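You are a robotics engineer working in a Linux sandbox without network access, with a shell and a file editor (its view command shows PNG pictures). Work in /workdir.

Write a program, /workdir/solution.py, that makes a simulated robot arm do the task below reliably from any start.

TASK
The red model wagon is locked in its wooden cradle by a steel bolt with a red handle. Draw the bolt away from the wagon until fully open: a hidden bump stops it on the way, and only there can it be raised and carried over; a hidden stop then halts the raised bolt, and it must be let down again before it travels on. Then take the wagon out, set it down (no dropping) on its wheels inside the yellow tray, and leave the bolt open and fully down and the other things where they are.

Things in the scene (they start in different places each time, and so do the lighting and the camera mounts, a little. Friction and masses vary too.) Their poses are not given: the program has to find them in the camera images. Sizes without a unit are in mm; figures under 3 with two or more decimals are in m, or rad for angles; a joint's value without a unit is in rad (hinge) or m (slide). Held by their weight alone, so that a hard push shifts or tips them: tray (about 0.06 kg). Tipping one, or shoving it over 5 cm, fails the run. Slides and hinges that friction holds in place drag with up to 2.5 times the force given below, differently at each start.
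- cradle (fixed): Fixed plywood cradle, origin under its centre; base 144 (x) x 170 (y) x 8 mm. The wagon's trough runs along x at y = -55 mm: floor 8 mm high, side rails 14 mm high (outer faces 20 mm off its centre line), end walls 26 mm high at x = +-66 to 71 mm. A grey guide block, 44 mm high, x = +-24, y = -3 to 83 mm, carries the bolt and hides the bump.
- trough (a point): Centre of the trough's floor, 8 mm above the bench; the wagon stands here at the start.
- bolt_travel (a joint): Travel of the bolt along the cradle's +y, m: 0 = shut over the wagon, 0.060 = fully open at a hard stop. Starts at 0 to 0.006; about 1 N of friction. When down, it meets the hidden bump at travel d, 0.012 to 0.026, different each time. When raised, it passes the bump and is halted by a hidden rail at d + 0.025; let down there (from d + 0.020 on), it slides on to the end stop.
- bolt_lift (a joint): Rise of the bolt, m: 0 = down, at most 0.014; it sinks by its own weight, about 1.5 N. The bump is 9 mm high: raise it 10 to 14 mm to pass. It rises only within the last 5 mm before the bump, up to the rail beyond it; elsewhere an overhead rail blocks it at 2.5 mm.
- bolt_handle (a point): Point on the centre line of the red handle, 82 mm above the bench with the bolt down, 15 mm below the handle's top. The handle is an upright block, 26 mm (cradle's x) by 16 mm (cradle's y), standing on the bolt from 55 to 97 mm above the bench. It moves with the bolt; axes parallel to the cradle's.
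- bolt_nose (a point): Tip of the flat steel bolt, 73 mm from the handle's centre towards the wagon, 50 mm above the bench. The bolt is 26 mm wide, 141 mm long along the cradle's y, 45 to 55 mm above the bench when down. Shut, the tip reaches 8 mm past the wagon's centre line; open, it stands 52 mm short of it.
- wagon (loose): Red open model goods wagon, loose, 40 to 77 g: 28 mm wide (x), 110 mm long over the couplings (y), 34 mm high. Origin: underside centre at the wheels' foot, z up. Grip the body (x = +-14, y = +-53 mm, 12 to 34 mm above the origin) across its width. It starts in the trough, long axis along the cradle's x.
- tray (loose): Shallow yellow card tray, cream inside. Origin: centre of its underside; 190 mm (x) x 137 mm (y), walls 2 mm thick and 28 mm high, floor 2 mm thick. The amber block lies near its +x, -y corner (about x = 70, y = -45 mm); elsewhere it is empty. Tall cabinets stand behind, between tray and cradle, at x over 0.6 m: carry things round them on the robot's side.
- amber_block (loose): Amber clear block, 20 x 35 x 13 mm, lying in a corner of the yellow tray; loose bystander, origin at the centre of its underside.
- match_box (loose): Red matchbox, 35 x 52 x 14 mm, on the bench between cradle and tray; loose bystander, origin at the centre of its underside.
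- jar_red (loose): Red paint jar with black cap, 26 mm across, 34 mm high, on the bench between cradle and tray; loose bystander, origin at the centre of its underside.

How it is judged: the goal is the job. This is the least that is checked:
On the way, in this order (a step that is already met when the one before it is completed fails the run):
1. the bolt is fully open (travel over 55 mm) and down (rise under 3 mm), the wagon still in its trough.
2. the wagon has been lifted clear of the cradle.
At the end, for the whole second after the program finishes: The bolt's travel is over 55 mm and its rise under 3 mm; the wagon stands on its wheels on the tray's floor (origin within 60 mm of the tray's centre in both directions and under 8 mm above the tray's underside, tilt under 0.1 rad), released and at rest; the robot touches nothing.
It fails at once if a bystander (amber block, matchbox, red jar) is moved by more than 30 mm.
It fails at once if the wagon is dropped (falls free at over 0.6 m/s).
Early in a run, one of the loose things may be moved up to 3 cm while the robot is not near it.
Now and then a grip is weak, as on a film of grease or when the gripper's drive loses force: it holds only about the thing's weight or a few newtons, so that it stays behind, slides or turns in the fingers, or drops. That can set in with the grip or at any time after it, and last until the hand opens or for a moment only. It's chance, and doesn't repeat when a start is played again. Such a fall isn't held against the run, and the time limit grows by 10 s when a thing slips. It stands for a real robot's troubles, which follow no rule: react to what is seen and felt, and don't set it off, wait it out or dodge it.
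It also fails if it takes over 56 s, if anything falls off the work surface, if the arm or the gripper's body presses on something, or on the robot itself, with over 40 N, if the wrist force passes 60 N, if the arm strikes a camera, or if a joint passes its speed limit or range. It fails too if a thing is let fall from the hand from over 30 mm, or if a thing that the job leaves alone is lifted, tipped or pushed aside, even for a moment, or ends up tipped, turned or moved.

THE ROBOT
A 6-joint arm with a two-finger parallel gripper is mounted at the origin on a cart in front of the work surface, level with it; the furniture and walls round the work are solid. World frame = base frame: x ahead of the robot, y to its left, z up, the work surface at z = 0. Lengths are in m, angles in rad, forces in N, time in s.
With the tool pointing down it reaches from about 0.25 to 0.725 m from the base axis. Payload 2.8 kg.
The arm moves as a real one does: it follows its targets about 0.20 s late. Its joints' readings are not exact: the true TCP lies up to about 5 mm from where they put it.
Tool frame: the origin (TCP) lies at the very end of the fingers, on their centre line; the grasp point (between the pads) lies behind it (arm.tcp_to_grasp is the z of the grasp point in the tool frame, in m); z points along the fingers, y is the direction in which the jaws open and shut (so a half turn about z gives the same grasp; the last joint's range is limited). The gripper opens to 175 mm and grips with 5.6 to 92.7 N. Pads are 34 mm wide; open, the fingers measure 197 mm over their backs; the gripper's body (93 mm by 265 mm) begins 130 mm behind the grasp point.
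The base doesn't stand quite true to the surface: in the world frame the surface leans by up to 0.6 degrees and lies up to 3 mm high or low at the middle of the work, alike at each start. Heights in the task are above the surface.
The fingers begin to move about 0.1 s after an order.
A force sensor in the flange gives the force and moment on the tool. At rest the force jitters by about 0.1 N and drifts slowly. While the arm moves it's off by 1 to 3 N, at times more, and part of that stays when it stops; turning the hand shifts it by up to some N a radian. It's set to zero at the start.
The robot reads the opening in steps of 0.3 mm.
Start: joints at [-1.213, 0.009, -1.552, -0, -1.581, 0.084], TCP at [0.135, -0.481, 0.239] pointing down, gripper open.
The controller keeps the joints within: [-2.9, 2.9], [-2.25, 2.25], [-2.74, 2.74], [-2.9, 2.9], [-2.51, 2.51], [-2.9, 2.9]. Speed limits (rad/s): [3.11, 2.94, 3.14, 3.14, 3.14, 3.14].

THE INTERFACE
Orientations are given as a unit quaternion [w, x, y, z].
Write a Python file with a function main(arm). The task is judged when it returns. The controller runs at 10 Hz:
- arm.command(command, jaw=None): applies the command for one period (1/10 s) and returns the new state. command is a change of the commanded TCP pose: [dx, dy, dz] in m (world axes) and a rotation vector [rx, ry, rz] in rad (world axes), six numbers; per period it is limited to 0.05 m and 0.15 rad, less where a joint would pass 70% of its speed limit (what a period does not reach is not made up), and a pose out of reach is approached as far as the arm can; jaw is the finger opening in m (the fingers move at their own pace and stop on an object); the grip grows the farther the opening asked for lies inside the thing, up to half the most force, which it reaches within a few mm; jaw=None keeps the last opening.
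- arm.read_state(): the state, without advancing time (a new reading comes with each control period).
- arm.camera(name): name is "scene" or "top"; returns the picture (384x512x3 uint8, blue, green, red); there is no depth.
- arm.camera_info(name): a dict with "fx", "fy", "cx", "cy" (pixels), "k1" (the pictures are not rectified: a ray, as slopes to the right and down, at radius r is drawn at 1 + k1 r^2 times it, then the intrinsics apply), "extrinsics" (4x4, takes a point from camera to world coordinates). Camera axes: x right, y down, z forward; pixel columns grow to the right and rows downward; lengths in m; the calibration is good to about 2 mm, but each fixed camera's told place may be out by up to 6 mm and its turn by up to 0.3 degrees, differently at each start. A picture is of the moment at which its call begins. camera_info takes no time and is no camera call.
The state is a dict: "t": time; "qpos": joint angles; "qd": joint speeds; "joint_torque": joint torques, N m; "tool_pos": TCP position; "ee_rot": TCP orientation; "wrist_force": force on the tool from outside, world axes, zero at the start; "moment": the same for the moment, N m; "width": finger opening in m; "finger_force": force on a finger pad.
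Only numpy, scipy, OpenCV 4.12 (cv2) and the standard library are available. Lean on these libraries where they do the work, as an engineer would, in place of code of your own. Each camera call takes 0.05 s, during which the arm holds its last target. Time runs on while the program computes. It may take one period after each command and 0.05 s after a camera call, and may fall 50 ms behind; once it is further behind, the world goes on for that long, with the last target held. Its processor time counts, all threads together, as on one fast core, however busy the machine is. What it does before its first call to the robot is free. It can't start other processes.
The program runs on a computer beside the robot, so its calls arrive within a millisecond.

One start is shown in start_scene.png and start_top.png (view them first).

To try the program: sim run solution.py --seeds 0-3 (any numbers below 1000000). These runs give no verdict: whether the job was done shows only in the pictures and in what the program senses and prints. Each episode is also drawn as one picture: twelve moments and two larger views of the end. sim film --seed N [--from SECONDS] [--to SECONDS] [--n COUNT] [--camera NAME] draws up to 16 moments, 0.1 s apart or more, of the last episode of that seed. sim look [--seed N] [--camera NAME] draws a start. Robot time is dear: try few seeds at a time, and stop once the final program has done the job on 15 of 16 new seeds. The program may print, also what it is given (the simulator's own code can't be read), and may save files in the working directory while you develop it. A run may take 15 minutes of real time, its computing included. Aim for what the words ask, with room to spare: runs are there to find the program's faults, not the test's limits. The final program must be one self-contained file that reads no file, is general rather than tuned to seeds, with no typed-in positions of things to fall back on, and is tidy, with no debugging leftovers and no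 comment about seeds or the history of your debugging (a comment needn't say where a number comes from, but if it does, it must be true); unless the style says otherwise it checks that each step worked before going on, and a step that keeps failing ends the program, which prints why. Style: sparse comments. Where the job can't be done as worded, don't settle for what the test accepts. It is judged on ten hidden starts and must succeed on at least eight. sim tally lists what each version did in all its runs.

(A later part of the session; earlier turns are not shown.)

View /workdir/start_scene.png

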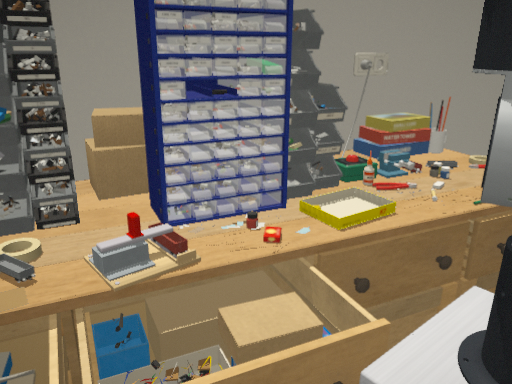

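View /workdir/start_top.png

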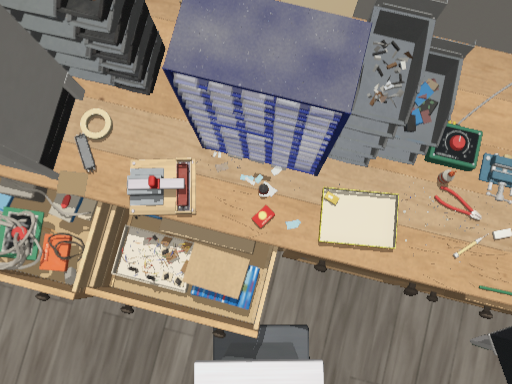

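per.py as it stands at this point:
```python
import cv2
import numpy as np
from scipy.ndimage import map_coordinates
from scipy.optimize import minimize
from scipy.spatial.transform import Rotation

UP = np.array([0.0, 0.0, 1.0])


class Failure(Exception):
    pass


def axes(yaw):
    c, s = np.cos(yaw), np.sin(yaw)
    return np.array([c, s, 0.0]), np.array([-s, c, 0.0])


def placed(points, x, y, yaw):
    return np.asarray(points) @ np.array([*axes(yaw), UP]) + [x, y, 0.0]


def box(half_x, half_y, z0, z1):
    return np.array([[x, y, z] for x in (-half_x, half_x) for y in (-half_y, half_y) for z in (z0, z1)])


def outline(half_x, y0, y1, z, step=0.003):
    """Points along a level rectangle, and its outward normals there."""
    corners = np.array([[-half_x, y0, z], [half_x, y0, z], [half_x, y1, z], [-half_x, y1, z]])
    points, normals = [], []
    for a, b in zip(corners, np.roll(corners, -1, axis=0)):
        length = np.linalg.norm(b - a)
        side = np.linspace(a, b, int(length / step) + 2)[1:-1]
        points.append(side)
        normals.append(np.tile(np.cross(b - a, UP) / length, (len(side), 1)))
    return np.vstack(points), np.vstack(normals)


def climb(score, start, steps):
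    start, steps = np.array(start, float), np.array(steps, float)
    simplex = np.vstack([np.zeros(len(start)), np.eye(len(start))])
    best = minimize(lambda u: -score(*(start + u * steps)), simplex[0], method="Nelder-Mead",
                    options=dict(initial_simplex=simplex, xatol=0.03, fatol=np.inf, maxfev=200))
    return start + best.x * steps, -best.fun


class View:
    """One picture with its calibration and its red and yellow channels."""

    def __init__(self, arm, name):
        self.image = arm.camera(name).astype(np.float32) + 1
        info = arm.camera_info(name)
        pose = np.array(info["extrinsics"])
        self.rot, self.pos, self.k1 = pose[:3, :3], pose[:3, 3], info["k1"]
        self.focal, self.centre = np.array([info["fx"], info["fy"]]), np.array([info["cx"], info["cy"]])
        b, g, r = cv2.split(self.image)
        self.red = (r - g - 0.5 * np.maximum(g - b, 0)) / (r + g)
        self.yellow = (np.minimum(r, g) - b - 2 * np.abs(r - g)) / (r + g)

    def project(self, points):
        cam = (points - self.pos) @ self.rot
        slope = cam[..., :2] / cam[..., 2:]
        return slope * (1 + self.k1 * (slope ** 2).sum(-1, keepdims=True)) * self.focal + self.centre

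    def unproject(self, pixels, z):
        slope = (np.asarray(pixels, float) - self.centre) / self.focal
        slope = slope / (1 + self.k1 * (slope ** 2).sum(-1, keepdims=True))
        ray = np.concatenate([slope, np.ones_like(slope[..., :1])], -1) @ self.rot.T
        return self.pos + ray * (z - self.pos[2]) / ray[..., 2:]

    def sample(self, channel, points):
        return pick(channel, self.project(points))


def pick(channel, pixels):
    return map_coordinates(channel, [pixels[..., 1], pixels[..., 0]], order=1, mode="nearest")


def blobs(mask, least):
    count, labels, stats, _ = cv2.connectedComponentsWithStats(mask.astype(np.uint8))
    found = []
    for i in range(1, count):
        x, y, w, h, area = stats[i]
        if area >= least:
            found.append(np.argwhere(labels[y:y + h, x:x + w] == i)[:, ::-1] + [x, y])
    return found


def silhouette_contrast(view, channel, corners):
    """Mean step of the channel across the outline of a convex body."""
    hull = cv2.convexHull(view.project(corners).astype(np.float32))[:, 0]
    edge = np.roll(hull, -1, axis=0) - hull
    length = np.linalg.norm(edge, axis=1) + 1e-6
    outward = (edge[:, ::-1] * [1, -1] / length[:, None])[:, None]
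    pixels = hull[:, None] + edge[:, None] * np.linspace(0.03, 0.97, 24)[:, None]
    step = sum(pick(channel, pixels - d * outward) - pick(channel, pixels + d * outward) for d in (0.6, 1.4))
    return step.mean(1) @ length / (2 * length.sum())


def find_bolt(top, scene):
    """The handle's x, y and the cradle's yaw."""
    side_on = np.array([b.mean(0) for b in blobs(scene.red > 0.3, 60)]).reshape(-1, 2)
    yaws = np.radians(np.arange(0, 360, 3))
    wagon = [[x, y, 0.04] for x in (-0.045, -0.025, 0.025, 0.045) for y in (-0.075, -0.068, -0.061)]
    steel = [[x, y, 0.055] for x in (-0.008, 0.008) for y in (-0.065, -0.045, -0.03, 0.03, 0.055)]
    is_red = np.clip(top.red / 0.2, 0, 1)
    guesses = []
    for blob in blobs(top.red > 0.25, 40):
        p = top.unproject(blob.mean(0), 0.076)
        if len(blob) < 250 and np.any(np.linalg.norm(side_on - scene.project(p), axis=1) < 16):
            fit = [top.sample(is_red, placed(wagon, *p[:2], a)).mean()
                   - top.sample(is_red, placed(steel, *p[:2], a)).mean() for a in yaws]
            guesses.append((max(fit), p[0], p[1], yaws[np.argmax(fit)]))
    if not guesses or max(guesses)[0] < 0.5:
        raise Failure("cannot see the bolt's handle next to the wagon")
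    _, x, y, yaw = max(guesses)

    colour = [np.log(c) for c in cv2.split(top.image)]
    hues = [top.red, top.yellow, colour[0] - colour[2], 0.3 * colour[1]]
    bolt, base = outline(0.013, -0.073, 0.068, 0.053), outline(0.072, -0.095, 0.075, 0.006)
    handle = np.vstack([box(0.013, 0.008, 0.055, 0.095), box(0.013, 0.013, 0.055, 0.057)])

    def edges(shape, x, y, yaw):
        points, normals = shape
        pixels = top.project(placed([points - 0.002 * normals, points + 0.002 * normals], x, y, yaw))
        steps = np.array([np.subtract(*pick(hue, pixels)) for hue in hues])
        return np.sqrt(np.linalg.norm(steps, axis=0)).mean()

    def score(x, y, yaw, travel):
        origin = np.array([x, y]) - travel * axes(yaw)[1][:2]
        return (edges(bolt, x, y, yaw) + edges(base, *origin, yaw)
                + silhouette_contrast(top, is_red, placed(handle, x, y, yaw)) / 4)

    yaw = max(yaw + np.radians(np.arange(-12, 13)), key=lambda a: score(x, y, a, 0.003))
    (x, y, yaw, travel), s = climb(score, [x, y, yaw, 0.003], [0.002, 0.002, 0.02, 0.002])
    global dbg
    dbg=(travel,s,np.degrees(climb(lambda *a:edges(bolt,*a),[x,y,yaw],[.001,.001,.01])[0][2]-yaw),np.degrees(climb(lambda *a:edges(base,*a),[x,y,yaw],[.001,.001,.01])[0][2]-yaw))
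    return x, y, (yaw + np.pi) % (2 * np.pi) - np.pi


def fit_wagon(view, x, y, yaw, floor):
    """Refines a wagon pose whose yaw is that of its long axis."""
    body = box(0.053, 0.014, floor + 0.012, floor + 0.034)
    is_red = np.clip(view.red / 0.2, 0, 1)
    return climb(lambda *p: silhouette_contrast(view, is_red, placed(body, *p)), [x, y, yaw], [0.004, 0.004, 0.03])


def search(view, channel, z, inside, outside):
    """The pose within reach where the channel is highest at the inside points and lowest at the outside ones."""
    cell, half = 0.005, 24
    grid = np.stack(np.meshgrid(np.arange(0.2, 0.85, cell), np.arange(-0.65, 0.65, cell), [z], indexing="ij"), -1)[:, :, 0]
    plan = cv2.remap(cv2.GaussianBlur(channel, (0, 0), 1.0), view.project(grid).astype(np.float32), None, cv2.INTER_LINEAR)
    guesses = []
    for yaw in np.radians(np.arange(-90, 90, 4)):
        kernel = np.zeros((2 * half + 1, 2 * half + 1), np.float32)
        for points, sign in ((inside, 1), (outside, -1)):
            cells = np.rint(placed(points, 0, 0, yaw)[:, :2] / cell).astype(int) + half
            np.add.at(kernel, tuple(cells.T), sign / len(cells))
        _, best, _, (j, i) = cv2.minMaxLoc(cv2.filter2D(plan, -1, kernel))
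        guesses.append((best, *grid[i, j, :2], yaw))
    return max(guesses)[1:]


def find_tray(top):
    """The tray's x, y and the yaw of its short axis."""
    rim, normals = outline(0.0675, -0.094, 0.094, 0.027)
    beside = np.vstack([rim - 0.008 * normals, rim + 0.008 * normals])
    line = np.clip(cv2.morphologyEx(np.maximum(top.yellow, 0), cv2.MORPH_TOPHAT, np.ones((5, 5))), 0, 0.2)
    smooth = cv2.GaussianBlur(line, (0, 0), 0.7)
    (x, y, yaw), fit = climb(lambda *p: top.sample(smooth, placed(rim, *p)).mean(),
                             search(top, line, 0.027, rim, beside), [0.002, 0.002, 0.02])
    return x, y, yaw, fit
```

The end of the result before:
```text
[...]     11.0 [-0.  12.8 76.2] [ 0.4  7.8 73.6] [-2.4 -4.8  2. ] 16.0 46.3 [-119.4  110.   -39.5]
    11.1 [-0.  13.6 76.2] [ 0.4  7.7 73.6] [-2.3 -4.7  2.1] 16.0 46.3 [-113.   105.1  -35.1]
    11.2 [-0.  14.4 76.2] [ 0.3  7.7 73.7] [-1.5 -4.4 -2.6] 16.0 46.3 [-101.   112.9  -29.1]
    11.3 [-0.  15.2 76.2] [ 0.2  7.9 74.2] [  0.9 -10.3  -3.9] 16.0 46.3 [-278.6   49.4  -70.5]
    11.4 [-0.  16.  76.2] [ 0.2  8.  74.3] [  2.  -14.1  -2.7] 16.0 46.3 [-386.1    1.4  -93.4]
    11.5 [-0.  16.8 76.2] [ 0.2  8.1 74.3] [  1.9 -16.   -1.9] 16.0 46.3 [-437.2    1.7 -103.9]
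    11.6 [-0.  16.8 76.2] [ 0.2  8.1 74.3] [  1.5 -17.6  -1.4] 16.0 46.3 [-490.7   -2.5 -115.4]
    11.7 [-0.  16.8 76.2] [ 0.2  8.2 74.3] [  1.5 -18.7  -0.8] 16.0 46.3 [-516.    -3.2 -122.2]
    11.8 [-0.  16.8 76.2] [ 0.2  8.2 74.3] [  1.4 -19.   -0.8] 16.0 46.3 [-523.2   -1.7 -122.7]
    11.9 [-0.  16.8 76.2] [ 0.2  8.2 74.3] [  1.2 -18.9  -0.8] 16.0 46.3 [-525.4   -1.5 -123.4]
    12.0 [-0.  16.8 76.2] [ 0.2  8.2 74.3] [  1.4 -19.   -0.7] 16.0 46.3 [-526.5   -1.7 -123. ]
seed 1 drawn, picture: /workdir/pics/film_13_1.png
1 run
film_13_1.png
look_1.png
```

```bash
cd /workdir; python3 -c "
import cv2,numpy as np
cv2.imwrite('z.png',cv2.resize(np.hstack([cv2.imread('e_top.png'),cv2.imread('e_scene.png')]),None,fx=2,fy=2,interpolation=cv2.INTER_CUBIC))"
```

View /workdir/z.png

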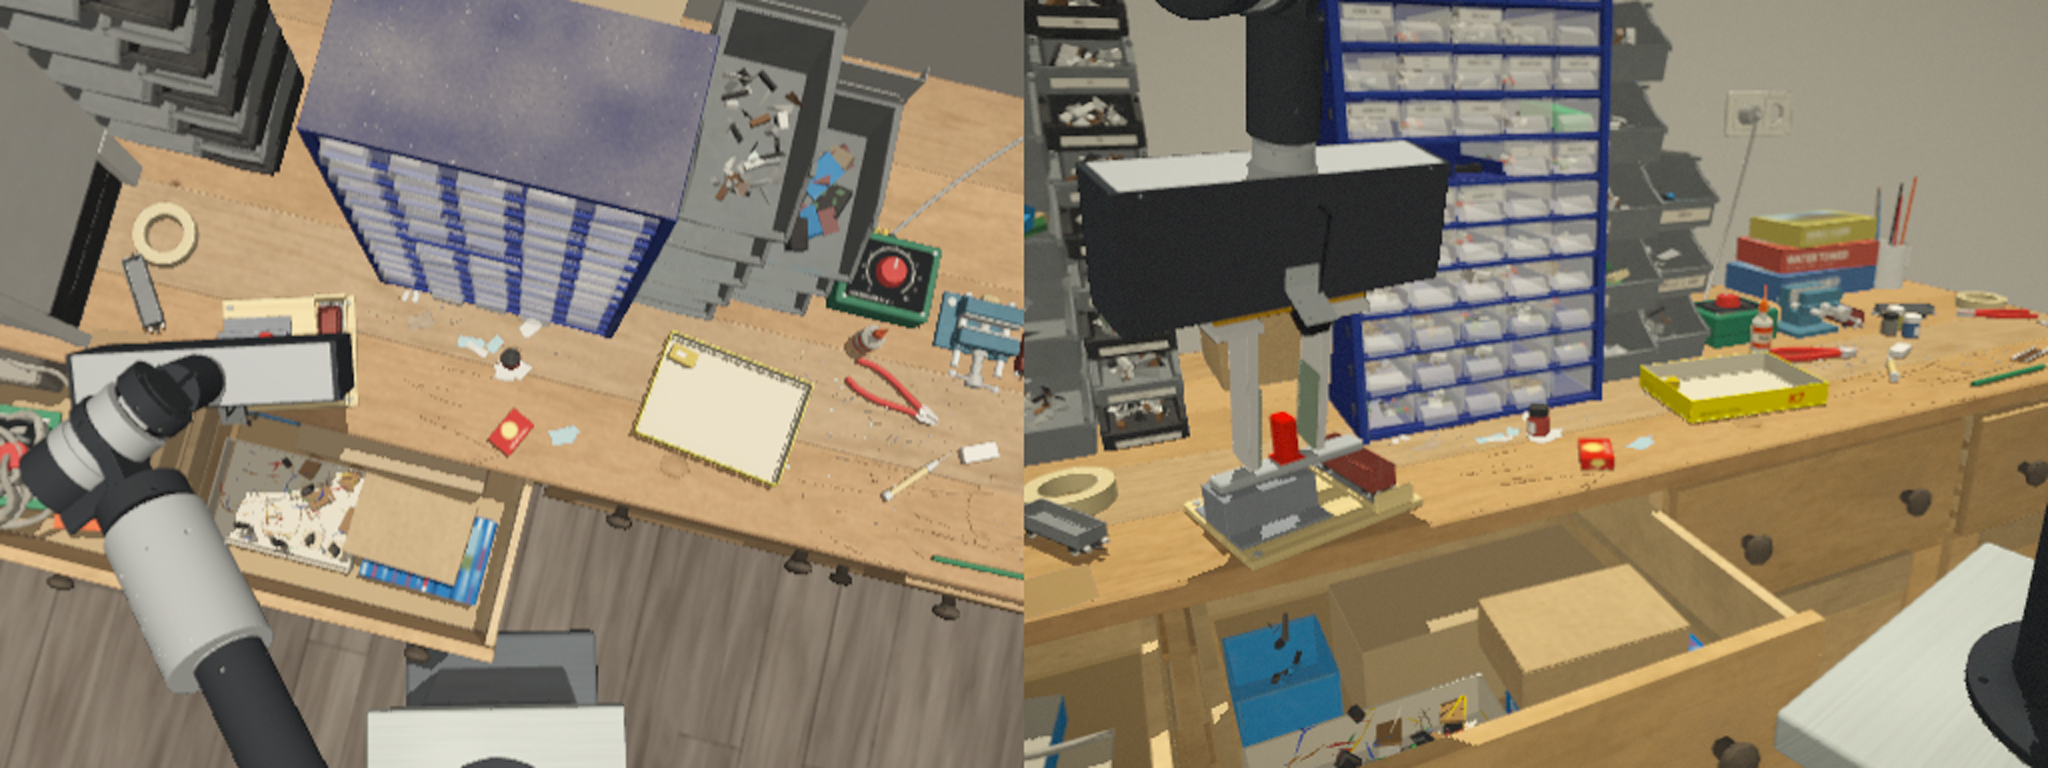

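```bash
cd /workdir; cat > solution.py <<'E'
"""Draws the bolt of the cradle by feel, then carries the wagon into the tray."""
import cv2
import numpy as np
from scipy.ndimage import map_coordinates
from scipy.optimize import minimize
from scipy.spatial.transform import Rotation

UP = np.array([0.0, 0.0, 1.0])
ZERO = np.zeros(3)

LEAN = np.radians(15)  # the hand leans towards the robot, to keep its body off the cabinets
PAD_DIP = 0.017 * np.sin(LEAN)  # the lower corner of a pad lies this far under the TCP
CABINET_X = 0.6
HANDLE_GRIP_Z = 0.074
HANDLE_THICKNESS = 0.016
OPEN_HANDLE_TO_TROUGH = 0.125
CRADLE_FLOOR = 0.008
TRAY_FLOOR = 0.002
WAGON_WIDTH = 0.028
WAGON_GRIP_Z = 0.0105 + PAD_DIP  # TCP above the wheels' foot
CARRY_Z = 0.052 + WAGON_GRIP_Z
CLEAR_Z = 0.135


class Failure(Exception):
    pass


# Geometry

def axes(yaw):
    c, s = np.cos(yaw), np.sin(yaw)
    return np.array([c, s, 0.0]), np.array([-s, c, 0.0])


def placed(points, x, y, yaw):
    return np.asarray(points) @ np.array([*axes(yaw), UP]) + [x, y, 0.0]


def level(point, z):
    return np.array([point[0], point[1], z])


def box(half_x, half_y, z0, z1):
    return np.array([[x, y, z] for x in (-half_x, half_x) for y in (-half_y, half_y) for z in (z0, z1)])


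def outline(half_x, y0, y1, z):
    """Points along a level rectangle, and its outward normals there."""
    corners = np.array([[-half_x, y0, z], [half_x, y0, z], [half_x, y1, z], [-half_x, y1, z]])
    points, normals = [], []
    for a, b in zip(corners, np.roll(corners, -1, axis=0)):
        length = np.linalg.norm(b - a)
        side = np.linspace(a, b, int(length / 0.003) + 2)[1:-1]
        points.append(side)
        normals.append(np.tile(np.cross(b - a, UP) / length, (len(side), 1)))
    return np.vstack(points), np.vstack(normals)


def grasp_rotation(yaw):
    ex, ey = axes(yaw)
    return Rotation.from_rotvec(-LEAN * ey) * Rotation.from_matrix(np.array([ex, -ey, -UP]).T)


HANDLE = box(0.013, 0.008, 0.055, 0.095)


# Vision

class View:
    """One picture with its calibration and its red and yellow channels."""

    def __init__(self, arm, name):
        self.image = arm.camera(name).astype(np.float32) + 1
        info = arm.camera_info(name)
        pose = np.array(info["extrinsics"])
        self.rot, self.pos, self.k1 = pose[:3, :3], pose[:3, 3], info["k1"]
        self.focal, self.centre = np.array([info["fx"], info["fy"]]), np.array([info["cx"], info["cy"]])
        b, g, r = cv2.split(self.image)
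        self.red = (r - g - 0.5 * np.maximum(g - b, 0)) / (r + g)
        self.is_red = np.clip(self.red / 0.2, 0, 1)
        self.yellow = (np.minimum(r, g) - b - 2 * np.abs(r - g)) / (r + g)

    def project(self, points):
        cam = (points - self.pos) @ self.rot
        slope = cam[..., :2] / cam[..., 2:]
        return slope * (1 + self.k1 * (slope ** 2).sum(-1, keepdims=True)) * self.focal + self.centre

    def unproject(self, pixel, z):
        slope = (pixel - self.centre) / self.focal
        ray = self.rot @ np.append(slope / (1 + self.k1 * slope @ slope), 1)
        return self.pos + ray * (z - self.pos[2]) / ray[2]

    def sample(self, channel, points):
        return at_pixels(channel, self.project(points))


def at_pixels(channel, pixels):
    return map_coordinates(channel, [pixels[..., 1], pixels[..., 0]], order=1, mode="nearest")


def blob_centres(mask, least, most):
    _, _, stats, centres = cv2.connectedComponentsWithStats(mask.astype(np.uint8))
    area = stats[:, cv2.CC_STAT_AREA]
    return centres[(area >= least) & (area <= most)]


def climb(score, start, steps):
    """The nearest maximum of the score, and its value."""
    simplex = np.vstack([np.zeros(len(start)), np.eye(len(start))])
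    best = minimize(lambda u: -score(*(start + u * steps)), simplex[0], method="Nelder-Mead",
                    options=dict(initial_simplex=simplex, xatol=0.03, fatol=np.inf, maxfev=200))
    return start + best.x * steps, -best.fun


def silhouette_contrast(view, channel, corners):
    """Mean step of the channel across the outline of a convex body."""
    hull = cv2.convexHull(view.project(corners).astype(np.float32))[:, 0]
    edge = np.roll(hull, -1, axis=0) - hull
    length = np.linalg.norm(edge, axis=1) + 1e-6
    outward = (edge[:, ::-1] * [1, -1] / length[:, None])[:, None]
    pixels = hull[:, None] + edge[:, None] * np.linspace(0.03, 0.97, 24)[:, None]
    step = sum(at_pixels(channel, pixels - d * outward) - at_pixels(channel, pixels + d * outward)
               for d in (0.6, 1.4))
    return step.mean(1) @ length / (2 * length.sum())


def search(view, channel, inside, outside):
    """The x, y, yaw within reach where the channel is high at the inside points and low at the outside ones."""
    cell, half = 0.005, 24
    xs, ys = np.arange(0.25, 0.8, cell), np.arange(-0.6, 0.6, cell)
    grid = np.stack(np.meshgrid(xs, ys, inside[0, 2], indexing="ij"), -1)[:, :, 0]
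    plan = view.sample(cv2.GaussianBlur(channel, (0, 0), 1.0), grid)
    guesses = []
    for yaw in np.radians(np.arange(-90, 90, 4)):
        kernel = np.zeros((2 * half + 1, 2 * half + 1), np.float32)
        for points, sign in ((inside, 1), (outside, -1)):
            cells = np.rint(placed(points, 0, 0, yaw)[:, :2] / cell).astype(int) + half
            np.add.at(kernel, tuple(cells.T), sign / len(cells))
        _, best, _, (j, i) = cv2.minMaxLoc(cv2.matchTemplate(plan, kernel, cv2.TM_CCORR)[:, :])
        guesses.append((best, xs[i + half], ys[j + half], yaw))
    return max(guesses)[1:]


def find_bolt(top, scene):
    """The handle's x, y and the cradle's yaw."""
    side_on = blob_centres(scene.red > 0.3, 60, 2000)
    yaws = np.radians(np.arange(-180, 180, 3))
    wagon = [[x, y, 0.04] for x in (-0.045, -0.025, 0.025, 0.045) for y in (-0.075, -0.068, -0.061)]
    steel = [[x, y, 0.055] for x in (-0.008, 0.008) for y in (-0.065, -0.045, -0.03, 0.03, 0.055)]
    guesses = []
    for pixel in blob_centres(top.red > 0.25, 40, 250):
        p = top.unproject(pixel, 0.076)
        if np.any(np.linalg.norm(side_on - scene.project(p), axis=1) < 20):
            fit = [top.sample(top.is_red, placed(wagon, *p[:2], a)).mean()
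                   - top.sample(top.is_red, placed(steel, *p[:2], a)).mean() for a in yaws]
            guesses.append((max(fit), p[0], p[1], yaws[np.argmax(fit)]))
    if not guesses or max(guesses)[0] < 0.4:
        raise Failure("cannot see the bolt's handle next to the wagon")
    _, x, y, yaw = max(guesses)

    b, g, r = cv2.split(np.log(top.image))
    channels = [top.red, top.yellow, b - r, 0.3 * g]
    bolt, base = outline(0.013, -0.073, 0.068, 0.053), outline(0.072, -0.095, 0.075, 0.006)
    handle_with_foot = np.vstack([HANDLE, box(0.013, 0.013, 0.055, 0.057)])

    def edges(shape, *pose):
        points, normals = shape
        pixels = top.project(placed([points - 0.002 * normals, points + 0.002 * normals], *pose))
        steps = [np.subtract(*at_pixels(channel, pixels)) for channel in channels]
        return np.sqrt(np.linalg.norm(steps, axis=0)).mean()

    def score(x, y, yaw, travel):
        shut = np.array([x, y]) - travel * axes(yaw)[1][:2]
        return (edges(bolt, x, y, yaw) + edges(base, *shut, yaw)
                + silhouette_contrast(top, top.is_red, placed(handle_with_foot, x, y, yaw)) / 4)

    yaw = max(yaw + np.radians(np.arange(-12, 13)), key=lambda a: score(x, y, a, 0.003))
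    return climb(score, [x, y, yaw, 0.003], [0.002, 0.002, 0.02, 0.002])[0][:3]


def handle_offset(scene, bolt, travel):
    """How far along the bolt and how high the handle appears from the side, looked for near the given travel."""
    ey = axes(bolt[2])[1]
    corners = placed(HANDLE, *bolt)
    channel = np.clip(scene.red / 0.4, 0, 1)

    def score(along, rise):
        return silhouette_contrast(scene, channel, corners + along * ey + rise * UP)

    shifts = np.arange(-0.016, 0.017, 0.004)
    start = max(((travel + a, z) for a in shifts for z in shifts), key=lambda p: score(*p))
    offset, fit = climb(score, start, [0.002, 0.002])
    log("handle", offset * 1e3, fit)
    return offset


def find_wagon(top, floor_at, guess=None):
    """The wagon's x, y and the yaw of its long axis."""
    if guess is None:
        inside = np.vstack([outline(0.047, -w, w, 0.03)[0] for w in (0.003, 0.008)])
        guess = search(top, top.is_red, inside, outline(0.062, -0.023, 0.023, 0.03)[0])
    floor = floor_at(guess)
    body = box(0.053, 0.014, floor + 0.012, floor + 0.034)
    pose, fit = climb(lambda *p: silhouette_contrast(top, top.is_red, placed(body, *p)), guess, [0.004, 0.004, 0.03])
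    log("wagon", pose, fit)
    if fit < 0.35:
        raise Failure("cannot see the wagon")
    return pose


def find_tray(top):
    """The tray's x, y and the yaw of its short axis."""
    rim, normals = outline(0.0675, -0.094, 0.094, 0.027)
    line = np.minimum(cv2.morphologyEx(np.maximum(top.yellow, 0), cv2.MORPH_TOPHAT, np.ones((5, 5))), 0.2)
    guess = search(top, line, rim, np.vstack([rim - 0.008 * normals, rim + 0.008 * normals]))
    smooth = cv2.GaussianBlur(line, (0, 0), 0.7)
    pose, fit = climb(lambda *p: top.sample(smooth, placed(rim, *p)).mean(), guess, [0.002, 0.002, 0.02])
    log("tray", pose, fit)
    if fit < 0.035:
        raise Failure("cannot see the tray")
    return pose


def free_spot(top, tray):
    """A point on the tray's long axis, on the side away from the amber block."""
    def amber(side):
        half = [[x, side * y, 0.01] for x in np.arange(-0.055, 0.056, 0.005) for y in np.arange(0.025, 0.086, 0.005)]
        return np.percentile(top.sample(top.yellow, placed(half, *tray)), 96)

    return placed([0, 0.018 * min((-1, 1), key=amber), 0], *tray)


def relative(pose, frame):
    """The x, y of a pose in the frame of another."""
    return np.array(axes(frame[2]))[:, :2] @ (np.asarray(pose[:2]) - frame[:2])


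# Motion

class Hand:
    """The arm, with its commanded pose and a tared force reading."""

    def __init__(self, arm):
        self.arm = arm
        self.state = arm.read_state()
        self.target = self.pos
        self.rot = Rotation.from_quat(np.roll(self.state["ee_rot"], -1))
        self.bias = ZERO

    @property
    def pos(self):
        return np.array(self.state["tool_pos"])

    @property
    def force(self):
        return self.state["wrist_force"] - self.bias

    @property
    def width(self):
        return self.state["width"]

    def step(self, shift=ZERO, turn=ZERO, jaw=None):
        self.target = self.target + shift
        self.rot = Rotation.from_rotvec(turn) * self.rot
        self.state = self.arm.command(np.r_[shift, turn], jaw)
        trace(self)

    def wait(self, periods, jaw=None):
        for _ in range(periods):
            self.step(jaw=jaw)

    def tare(self):
        """Lets the arm come to rest and zeroes the force."""
        self.wait(2)
        readings = []
        for _ in range(2):
            self.step()
            readings.append(self.state["wrist_force"])
        self.bias = np.mean(readings, axis=0)

    def move(self, *points, yaw=None, speed=0.25, jaw=None, until=lambda: False):
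        """Moves through the points with a smooth start and stop."""
        path = np.array([self.target, *points])
        along = np.r_[0, np.cumsum(np.linalg.norm(np.diff(path, axis=0), axis=1) + 1e-9)]
        turn = ZERO if yaw is None else (grasp_rotation(yaw) * self.rot.inv()).as_rotvec()
        periods = int(10 * max(along[-1] / speed, np.linalg.norm(turn) / 0.7)) + 2
        shares = 0.5 - 0.5 * np.cos(np.linspace(0, np.pi, periods + 1))
        for before, share in zip(shares, shares[1:]):
            point = np.array([np.interp(share * along[-1], along, c) for c in path.T])
            self.step(point - self.target, (share - before) * turn, jaw)
            if np.linalg.norm(self.force) > 30:
                self.step(self.pos - self.target)
                raise Failure("the hand ran into something")
            if until():
                return

    def slide(self, direction, reach, speed, limit, lean_on=None):
        """Advances until resisted with the limit force, and tells whether it was.

        With lean_on, the hand yields across its way, so as to press with just that force."""
        start = self.pos
        for _ in range(int(10 * reach / speed) + 12):
            shift = direction * speed / 10
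            if lean_on is not None:
                excess = self.force + lean_on
                shift = shift + np.clip(4e-5 * (excess - (excess @ direction) * direction), -0.001, 0.001)
            self.step(shift)
            if -self.force @ direction > limit:
                self.step(direction * ((self.pos - self.target) @ direction + 0.001))
                return True
            if (self.pos - start) @ direction > reach:
                break
        return False


# The job

class Job:
    def __init__(self, arm):
        self.arm = arm
        top, scene = View(arm, "top"), View(arm, "scene")
        self.bolt = find_bolt(top, scene)
        self.yaw = self.bolt[2]
        self.ex, self.ey = axes(self.yaw)
        self.handle_at_start = handle_offset(scene, self.bolt, 0.0)
        self.wagon = find_wagon(top, lambda pose: CRADLE_FLOOR, [*(self.bolt[:2] - 0.068 * self.ey[:2]), self.yaw])
        self.trough = self.wagon
        self.handle = level(self.bolt, HANDLE_GRIP_Z)
        self.lookout = level(self.handle + 0.075 * self.ey, CLEAR_Z)
        self.tray = None
        self.felt_offset = ZERO  # from where the top camera puts a thing to where the arm finds it
        self.bench_z = None
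        self.hand = Hand(arm)

    def run(self):
        self.hand.move(level(self.handle, CLEAR_Z), yaw=self.yaw, speed=0.3, jaw=0.064)
        self.open_bolt()
        self.survey()
        self.check_bolt()
        for _ in range(4):
            if self.pick_wagon() and self.carry_wagon():
                self.set_wagon_down()
            else:
                print("lost the grip on the wagon")
            self.survey()
            if self.wagon_in_tray():
                self.check_bolt()
                return
        raise Failure("could not get the wagon into the tray")

    def grip_handle(self):
        hand = self.hand
        hand.move(self.handle, speed=0.1)
        hand.tare()
        for jaw in np.arange(min(hand.width, 0.052), HANDLE_THICKNESS - 0.005, -0.0035):
            push = hand.force @ self.ey
            hand.step(self.ey * np.clip(2e-4 * (push - np.clip(push, -3, 3)), -0.002, 0.002), jaw=jaw)
        hand.wait(2, jaw=HANDLE_THICKNESS - 0.008)
        if abs(hand.width - HANDLE_THICKNESS) > 0.005:
            raise Failure("the fingers did not close on the handle")

    def release_handle(self):
        self.handle = level(self.hand.pos, HANDLE_GRIP_Z)
        self.hand.wait(3, jaw=0.04)

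    def open_bolt(self):
        """Pulls from stop to stop: up at the bump, down at the rail 25 mm on, done at the stop after that."""
        hand, ey = self.hand, self.ey
        self.grip_handle()
        bump, raised, carried, setbacks = None, False, False, 0
        while setbacks < 4:
            worked = hand.slide(ey, 0.055, 0.015, 9, lean_on=(4 if raised else -1) * UP)
            worked = worked and hand.width < HANDLE_THICKNESS + 0.003
            here, height = hand.pos @ ey, hand.pos[2]
            if not carried:
                bump = here
            log("stop", worked, (here - bump) * 1e3, (here - self.bolt[:2] @ ey[:2]) * 1e3, height * 1e3)
            if worked and here - bump > 0.030:
                break
            if worked and here - bump > 0.018:
                worked = hand.slide(-UP, 0.02, 0.011, 7, lean_on=ey) and height - hand.pos[2] > 0.006
                raised = False
            elif worked and not raised:
                worked = hand.slide(UP, 0.017, 0.011, 8, lean_on=ey) and hand.pos[2] - height > 0.009
                raised = True
                carried = carried or worked
            else:
                worked = False
            log("vertical", worked, (hand.pos[2] - height) * 1e3)
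            if not worked:
                print("the bolt did not follow; taking a new grip")
                setbacks += 1
                raised = False
                self.release_handle()
                self.grip_handle()
        else:
            raise Failure("the bolt would not open")
        seen = level(self.trough, 0) + OPEN_HANDLE_TO_TROUGH * ey
        self.felt_offset = (here - seen @ ey) * ey
        log("offset", self.felt_offset * 1e3)
        hand.wait(1)
        self.release_handle()

    def check_bolt(self):
        drawn, rise = handle_offset(View(self.arm, "scene"), self.bolt, 0.057) - self.handle_at_start
        log("bolt", drawn * 1e3, rise * 1e3)
        if drawn < 0.048 or rise > 0.005:
            raise Failure("the bolt does not look open and down")

    def route(self, goal):
        """Waypoints to the goal that pass on the robot's side of the cabinets."""
        start = self.hand.target
        between = [start + share * (goal - start) for share in (0.2, 0.8)]
        if abs(goal[1] - start[1]) < 0.2:
            return [goal]
        return [np.minimum(p, [CABINET_X - 0.065, np.inf, np.inf]) for p in between] + [goal]

    def floor_at(self, pose):
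        if np.all(np.abs(relative(pose, self.trough)) < [0.04, 0.03]):
            return CRADLE_FLOOR
        return TRAY_FLOOR if np.all(np.abs(relative(pose, self.tray)) < [0.068, 0.095]) else 0.0

    def survey(self):
        """Moves out of the top camera's way, and finds the tray and the wagon afresh."""
        hand = self.hand
        hand.move(level(hand.target, CLEAR_Z), speed=0.2)
        hand.move(*self.route(self.lookout), yaw=self.yaw, speed=0.3, jaw=0.056)
        hand.wait(2)
        top = View(self.arm, "top")
        snap(self.arm)
        self.tray = find_tray(top)
        self.spot = free_spot(top, self.tray)
        self.wagon = find_wagon(top, self.floor_at)

    def wagon_in_tray(self):
        across, along = relative(self.wagon, self.tray)
        corners = placed(box(0.055, 0.014, 0, 0), across, along, self.wagon[2] - self.tray[2])
        log("in tray", across * 1e3, along * 1e3, np.degrees(self.wagon[2] - self.tray[2]))
        return abs(along) < 0.055 and np.abs(corners[:, 0]).max() < 0.0675

    def holding(self):
        return self.hand.width > WAGON_WIDTH - 0.004

    def pick_wagon(self):
        hand = self.hand
        floor = self.floor_at(self.wagon)
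        point = level(self.wagon, 0) + self.felt_offset
        hand.move(*self.route(level(point, CLEAR_Z)), yaw=self.wagon[2], jaw=0.056)
        if self.bench_z is None:
            hand.move(level(point, floor + PAD_DIP + 0.012), speed=0.12)
            hand.tare()
            if not hand.slide(-UP, 0.025, 0.011, 5):
                raise Failure("did not feel the cradle beside the wagon")
            self.bench_z = hand.pos[2] - PAD_DIP - floor
            log("bench", self.bench_z * 1e3)
        hand.move(level(point, self.bench_z + floor + WAGON_GRIP_Z), speed=0.08)
        hand.tare()
        for jaw in np.arange(0.044, WAGON_WIDTH - 0.011, -0.005):
            hand.step(jaw=jaw)
        hand.wait(2)
        log("grip", hand.width * 1e3, hand.force, (hand.pos - point) * 1e3)
        hand.move(level(hand.target, self.bench_z + CARRY_Z), speed=0.07)
        hand.wait(2)
        snap(self.arm)
        return self.holding()

    def carry_wagon(self):
        goal = level(self.spot + self.felt_offset, self.bench_z + CARRY_Z)
        self.hand.move(*self.route(goal), yaw=self.tray[2], speed=0.2, until=lambda: not self.holding())
        return self.holding()

    def set_wagon_down(self):
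        hand = self.hand
        seated = self.bench_z + TRAY_FLOOR + WAGON_GRIP_Z
        hand.wait(2)
        hand.move(level(hand.target, seated + 0.03), speed=0.08)
        hand.tare()
        snap(self.arm)
        hand.slide(-UP, 0.018, 0.02, 4) or hand.slide(-UP, 0.022, 0.01, 4)
        log("down", (hand.pos[2] - seated) * 1e3)
        hand.wait(2)
        hand.wait(4, jaw=0.048)


def main(arm):
    try:
        Job(arm).run()
        print("done: the bolt is open and the wagon stands in the tray")
    except Failure as reason:
        print(f"stopped: {reason}")
E
cat > dbg.py <<'E'

import pickle, os
np.set_printoptions(precision=3, suppress=True, linewidth=200)
_T=[];_S=[];_arm=[None]
def log(*a): print(f"{_arm[0].read_state()['t']:.1f}",*[round(float(x),2) if isinstance(x,(float,np.floating)) else x for x in a])
def trace(h):
    s=h.state;_T.append(np.r_[s['t'],h.target*1e3,h.pos*1e3,h.force,s['width']*1e3,s['finger_force'],s['moment']])
def snap(arm): pass
_main=main
class _W:
    def __init__(s,a): s.a=a
    def __getattr__(s,n): return getattr(s.a,n)
    def camera(s,n):
        i=s.a.camera(n);_S.append((s.a.read_state(),n,i,s.a.camera_info(n)));return i
def main(arm):
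    _arm[0]=arm
    try:_main(_W(arm))
    finally:
        k=f"{arm.camera_info('top')['extrinsics'][0][3]:.5f}"[2:];print('log',k)
        pickle.dump((np.array(_T),_S),open(f'/workdir/logs/{k}.pkl','wb'))
E
mkdir -p logs; mv solution.py dev_src.py; cat dev_src.py dbg.py > dev.py; sim run dev.py --seeds 1-2
```

```text
seed 1: ran (32.89 s, 0.19 s of it while the program computed)
  peaks (forces smoothed over 0.04 s; joint_speed as a share of its limit): {'wrist_N': 29.2, 'joint_speed': 0.41}
  printed:
    0.2 handle [-4.512  3.201] 0.54
    0.2 wagon [0.595 0.207 0.024] 0.72
    6.9 stop True 0.0 7.91 74.6
    8.4 vertical True 14.33
    10.5 stop True 24.9 32.8 88.87
    12.1 vertical True -14.12
    14.0 stop True 43.1 51.01 74.83
    14.0 offset [ 0.122 -6.705 -0.   ]
    15.4 tray [ 0.512 -0.285 -0.388] 0.08
    15.4 wagon [0.595 0.207 0.022] 0.8
    15.5 handle [52.254  3.477] 0.54
    15.5 bolt 56.77 0.28
    18.6 bench 6.01
    20.1 grip 27.53 [ 0.008 -0.128 -0.291] [ 0.093 -0.385 29.513]
    27.6 down -3.8
    31.5 tray [ 0.512 -0.285 -0.388] 0.09
    31.5 wagon [ 0.506 -0.301 -0.378] 0.77
    31.5 in tray 1.25 -16.76 0.58
    31.6 handle [52.224  3.502] 0.54
    31.6 bolt 56.74 0.3
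    done: the bolt is open and the wagon stands in the tray
    log 37598
seed 2: ran (32.25 s, 0.35 s of it while the program computed)
  peaks (forces smoothed over 0.04 s; joint_speed as a share of its limit): {'wrist_N': 31.25, 'joint_speed': 0.44}
  printed:
    0.3 handle [-3.12  -3.754] 0.67
    0.3 wagon [ 0.571  0.142 -0.405] 0.67
    7.3 stop True 0.0 15.74 74.84
    8.9 vertical True 14.11
    11.2 stop True 24.97 40.7 85.87
    12.6 vertical True -11.06
    14.1 stop True 38.6 54.34 74.93
    14.1 offset [-1.248 -2.876 -0.   ]
    15.3 tray [ 0.516 -0.277 -0.054] 0.09
    15.3 wagon [ 0.571  0.142 -0.407] 0.78
    15.4 handle [55.218 -4.456] 0.64
    15.4 bolt 58.34 -0.7
    18.6 bench 5.37
    20.1 grip 27.53 [-0.008 -0.013 -0.47 ] [ 0.081 -0.375 28.864]
    27.1 down -3.1
    30.9 tray [ 0.516 -0.277 -0.054] 0.09
    30.9 wagon [ 0.516 -0.296 -0.039] 0.81
    30.9 in tray 1.27 -18.49 0.85
    30.9 handle [55.211 -4.472] 0.64
    30.9 bolt 58.33 -0.72
    done: the bolt is open and the wagon stands in the tray
    log 36220
seed 1 drawn, picture: /workdir/pics/film_15_1.png
seed 2 drawn, picture: /workdir/pics/film_15_2.png
2 run
```

View /workdir/pics/film_15_2.png

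```bash
cd /workdir; cat > pl.py <<'E'
import sys,pickle,numpy as np,cv2
ims=[]
for k in sys.argv[1:]:
    T,S=pickle.load(open(f'logs/{k}.pkl','rb'))
    im=np.full((420,1800,3),255,np.uint8);sx=1800/max(T[-1,0],35)
    for v in range(-30,50,10):cv2.line(im,(0,260-5*v),(1800,260-5*v),(220,220,220));cv2.putText(im,str(v),(0,260-5*v),0,.4,0)
    for t in range(0,70,2):cv2.line(im,(int(t*sx),0),(int(t*sx),420),(230,230,230));cv2.putText(im,str(t),(int(t*sx),415),0,.4,0)
    for y,c in((T[:,7],(0,0,255)),(T[:,8],(0,160,0)),(T[:,9],(255,0,0)),(T[:,10],(0,0,0)),(T[:,11],(0,160,255)),(T[:,6]/3,(200,0,200))):
        cv2.polylines(im,[np.c_[T[:,0]*sx,260-5*y].astype(np.int32)],False,c,1,cv2.LINE_AA)
    ims.append(im)
cv2.imwrite('z.png',np.vstack(ims))
E
python3 pl.py 37598 36220
```

View /workdir/z.png

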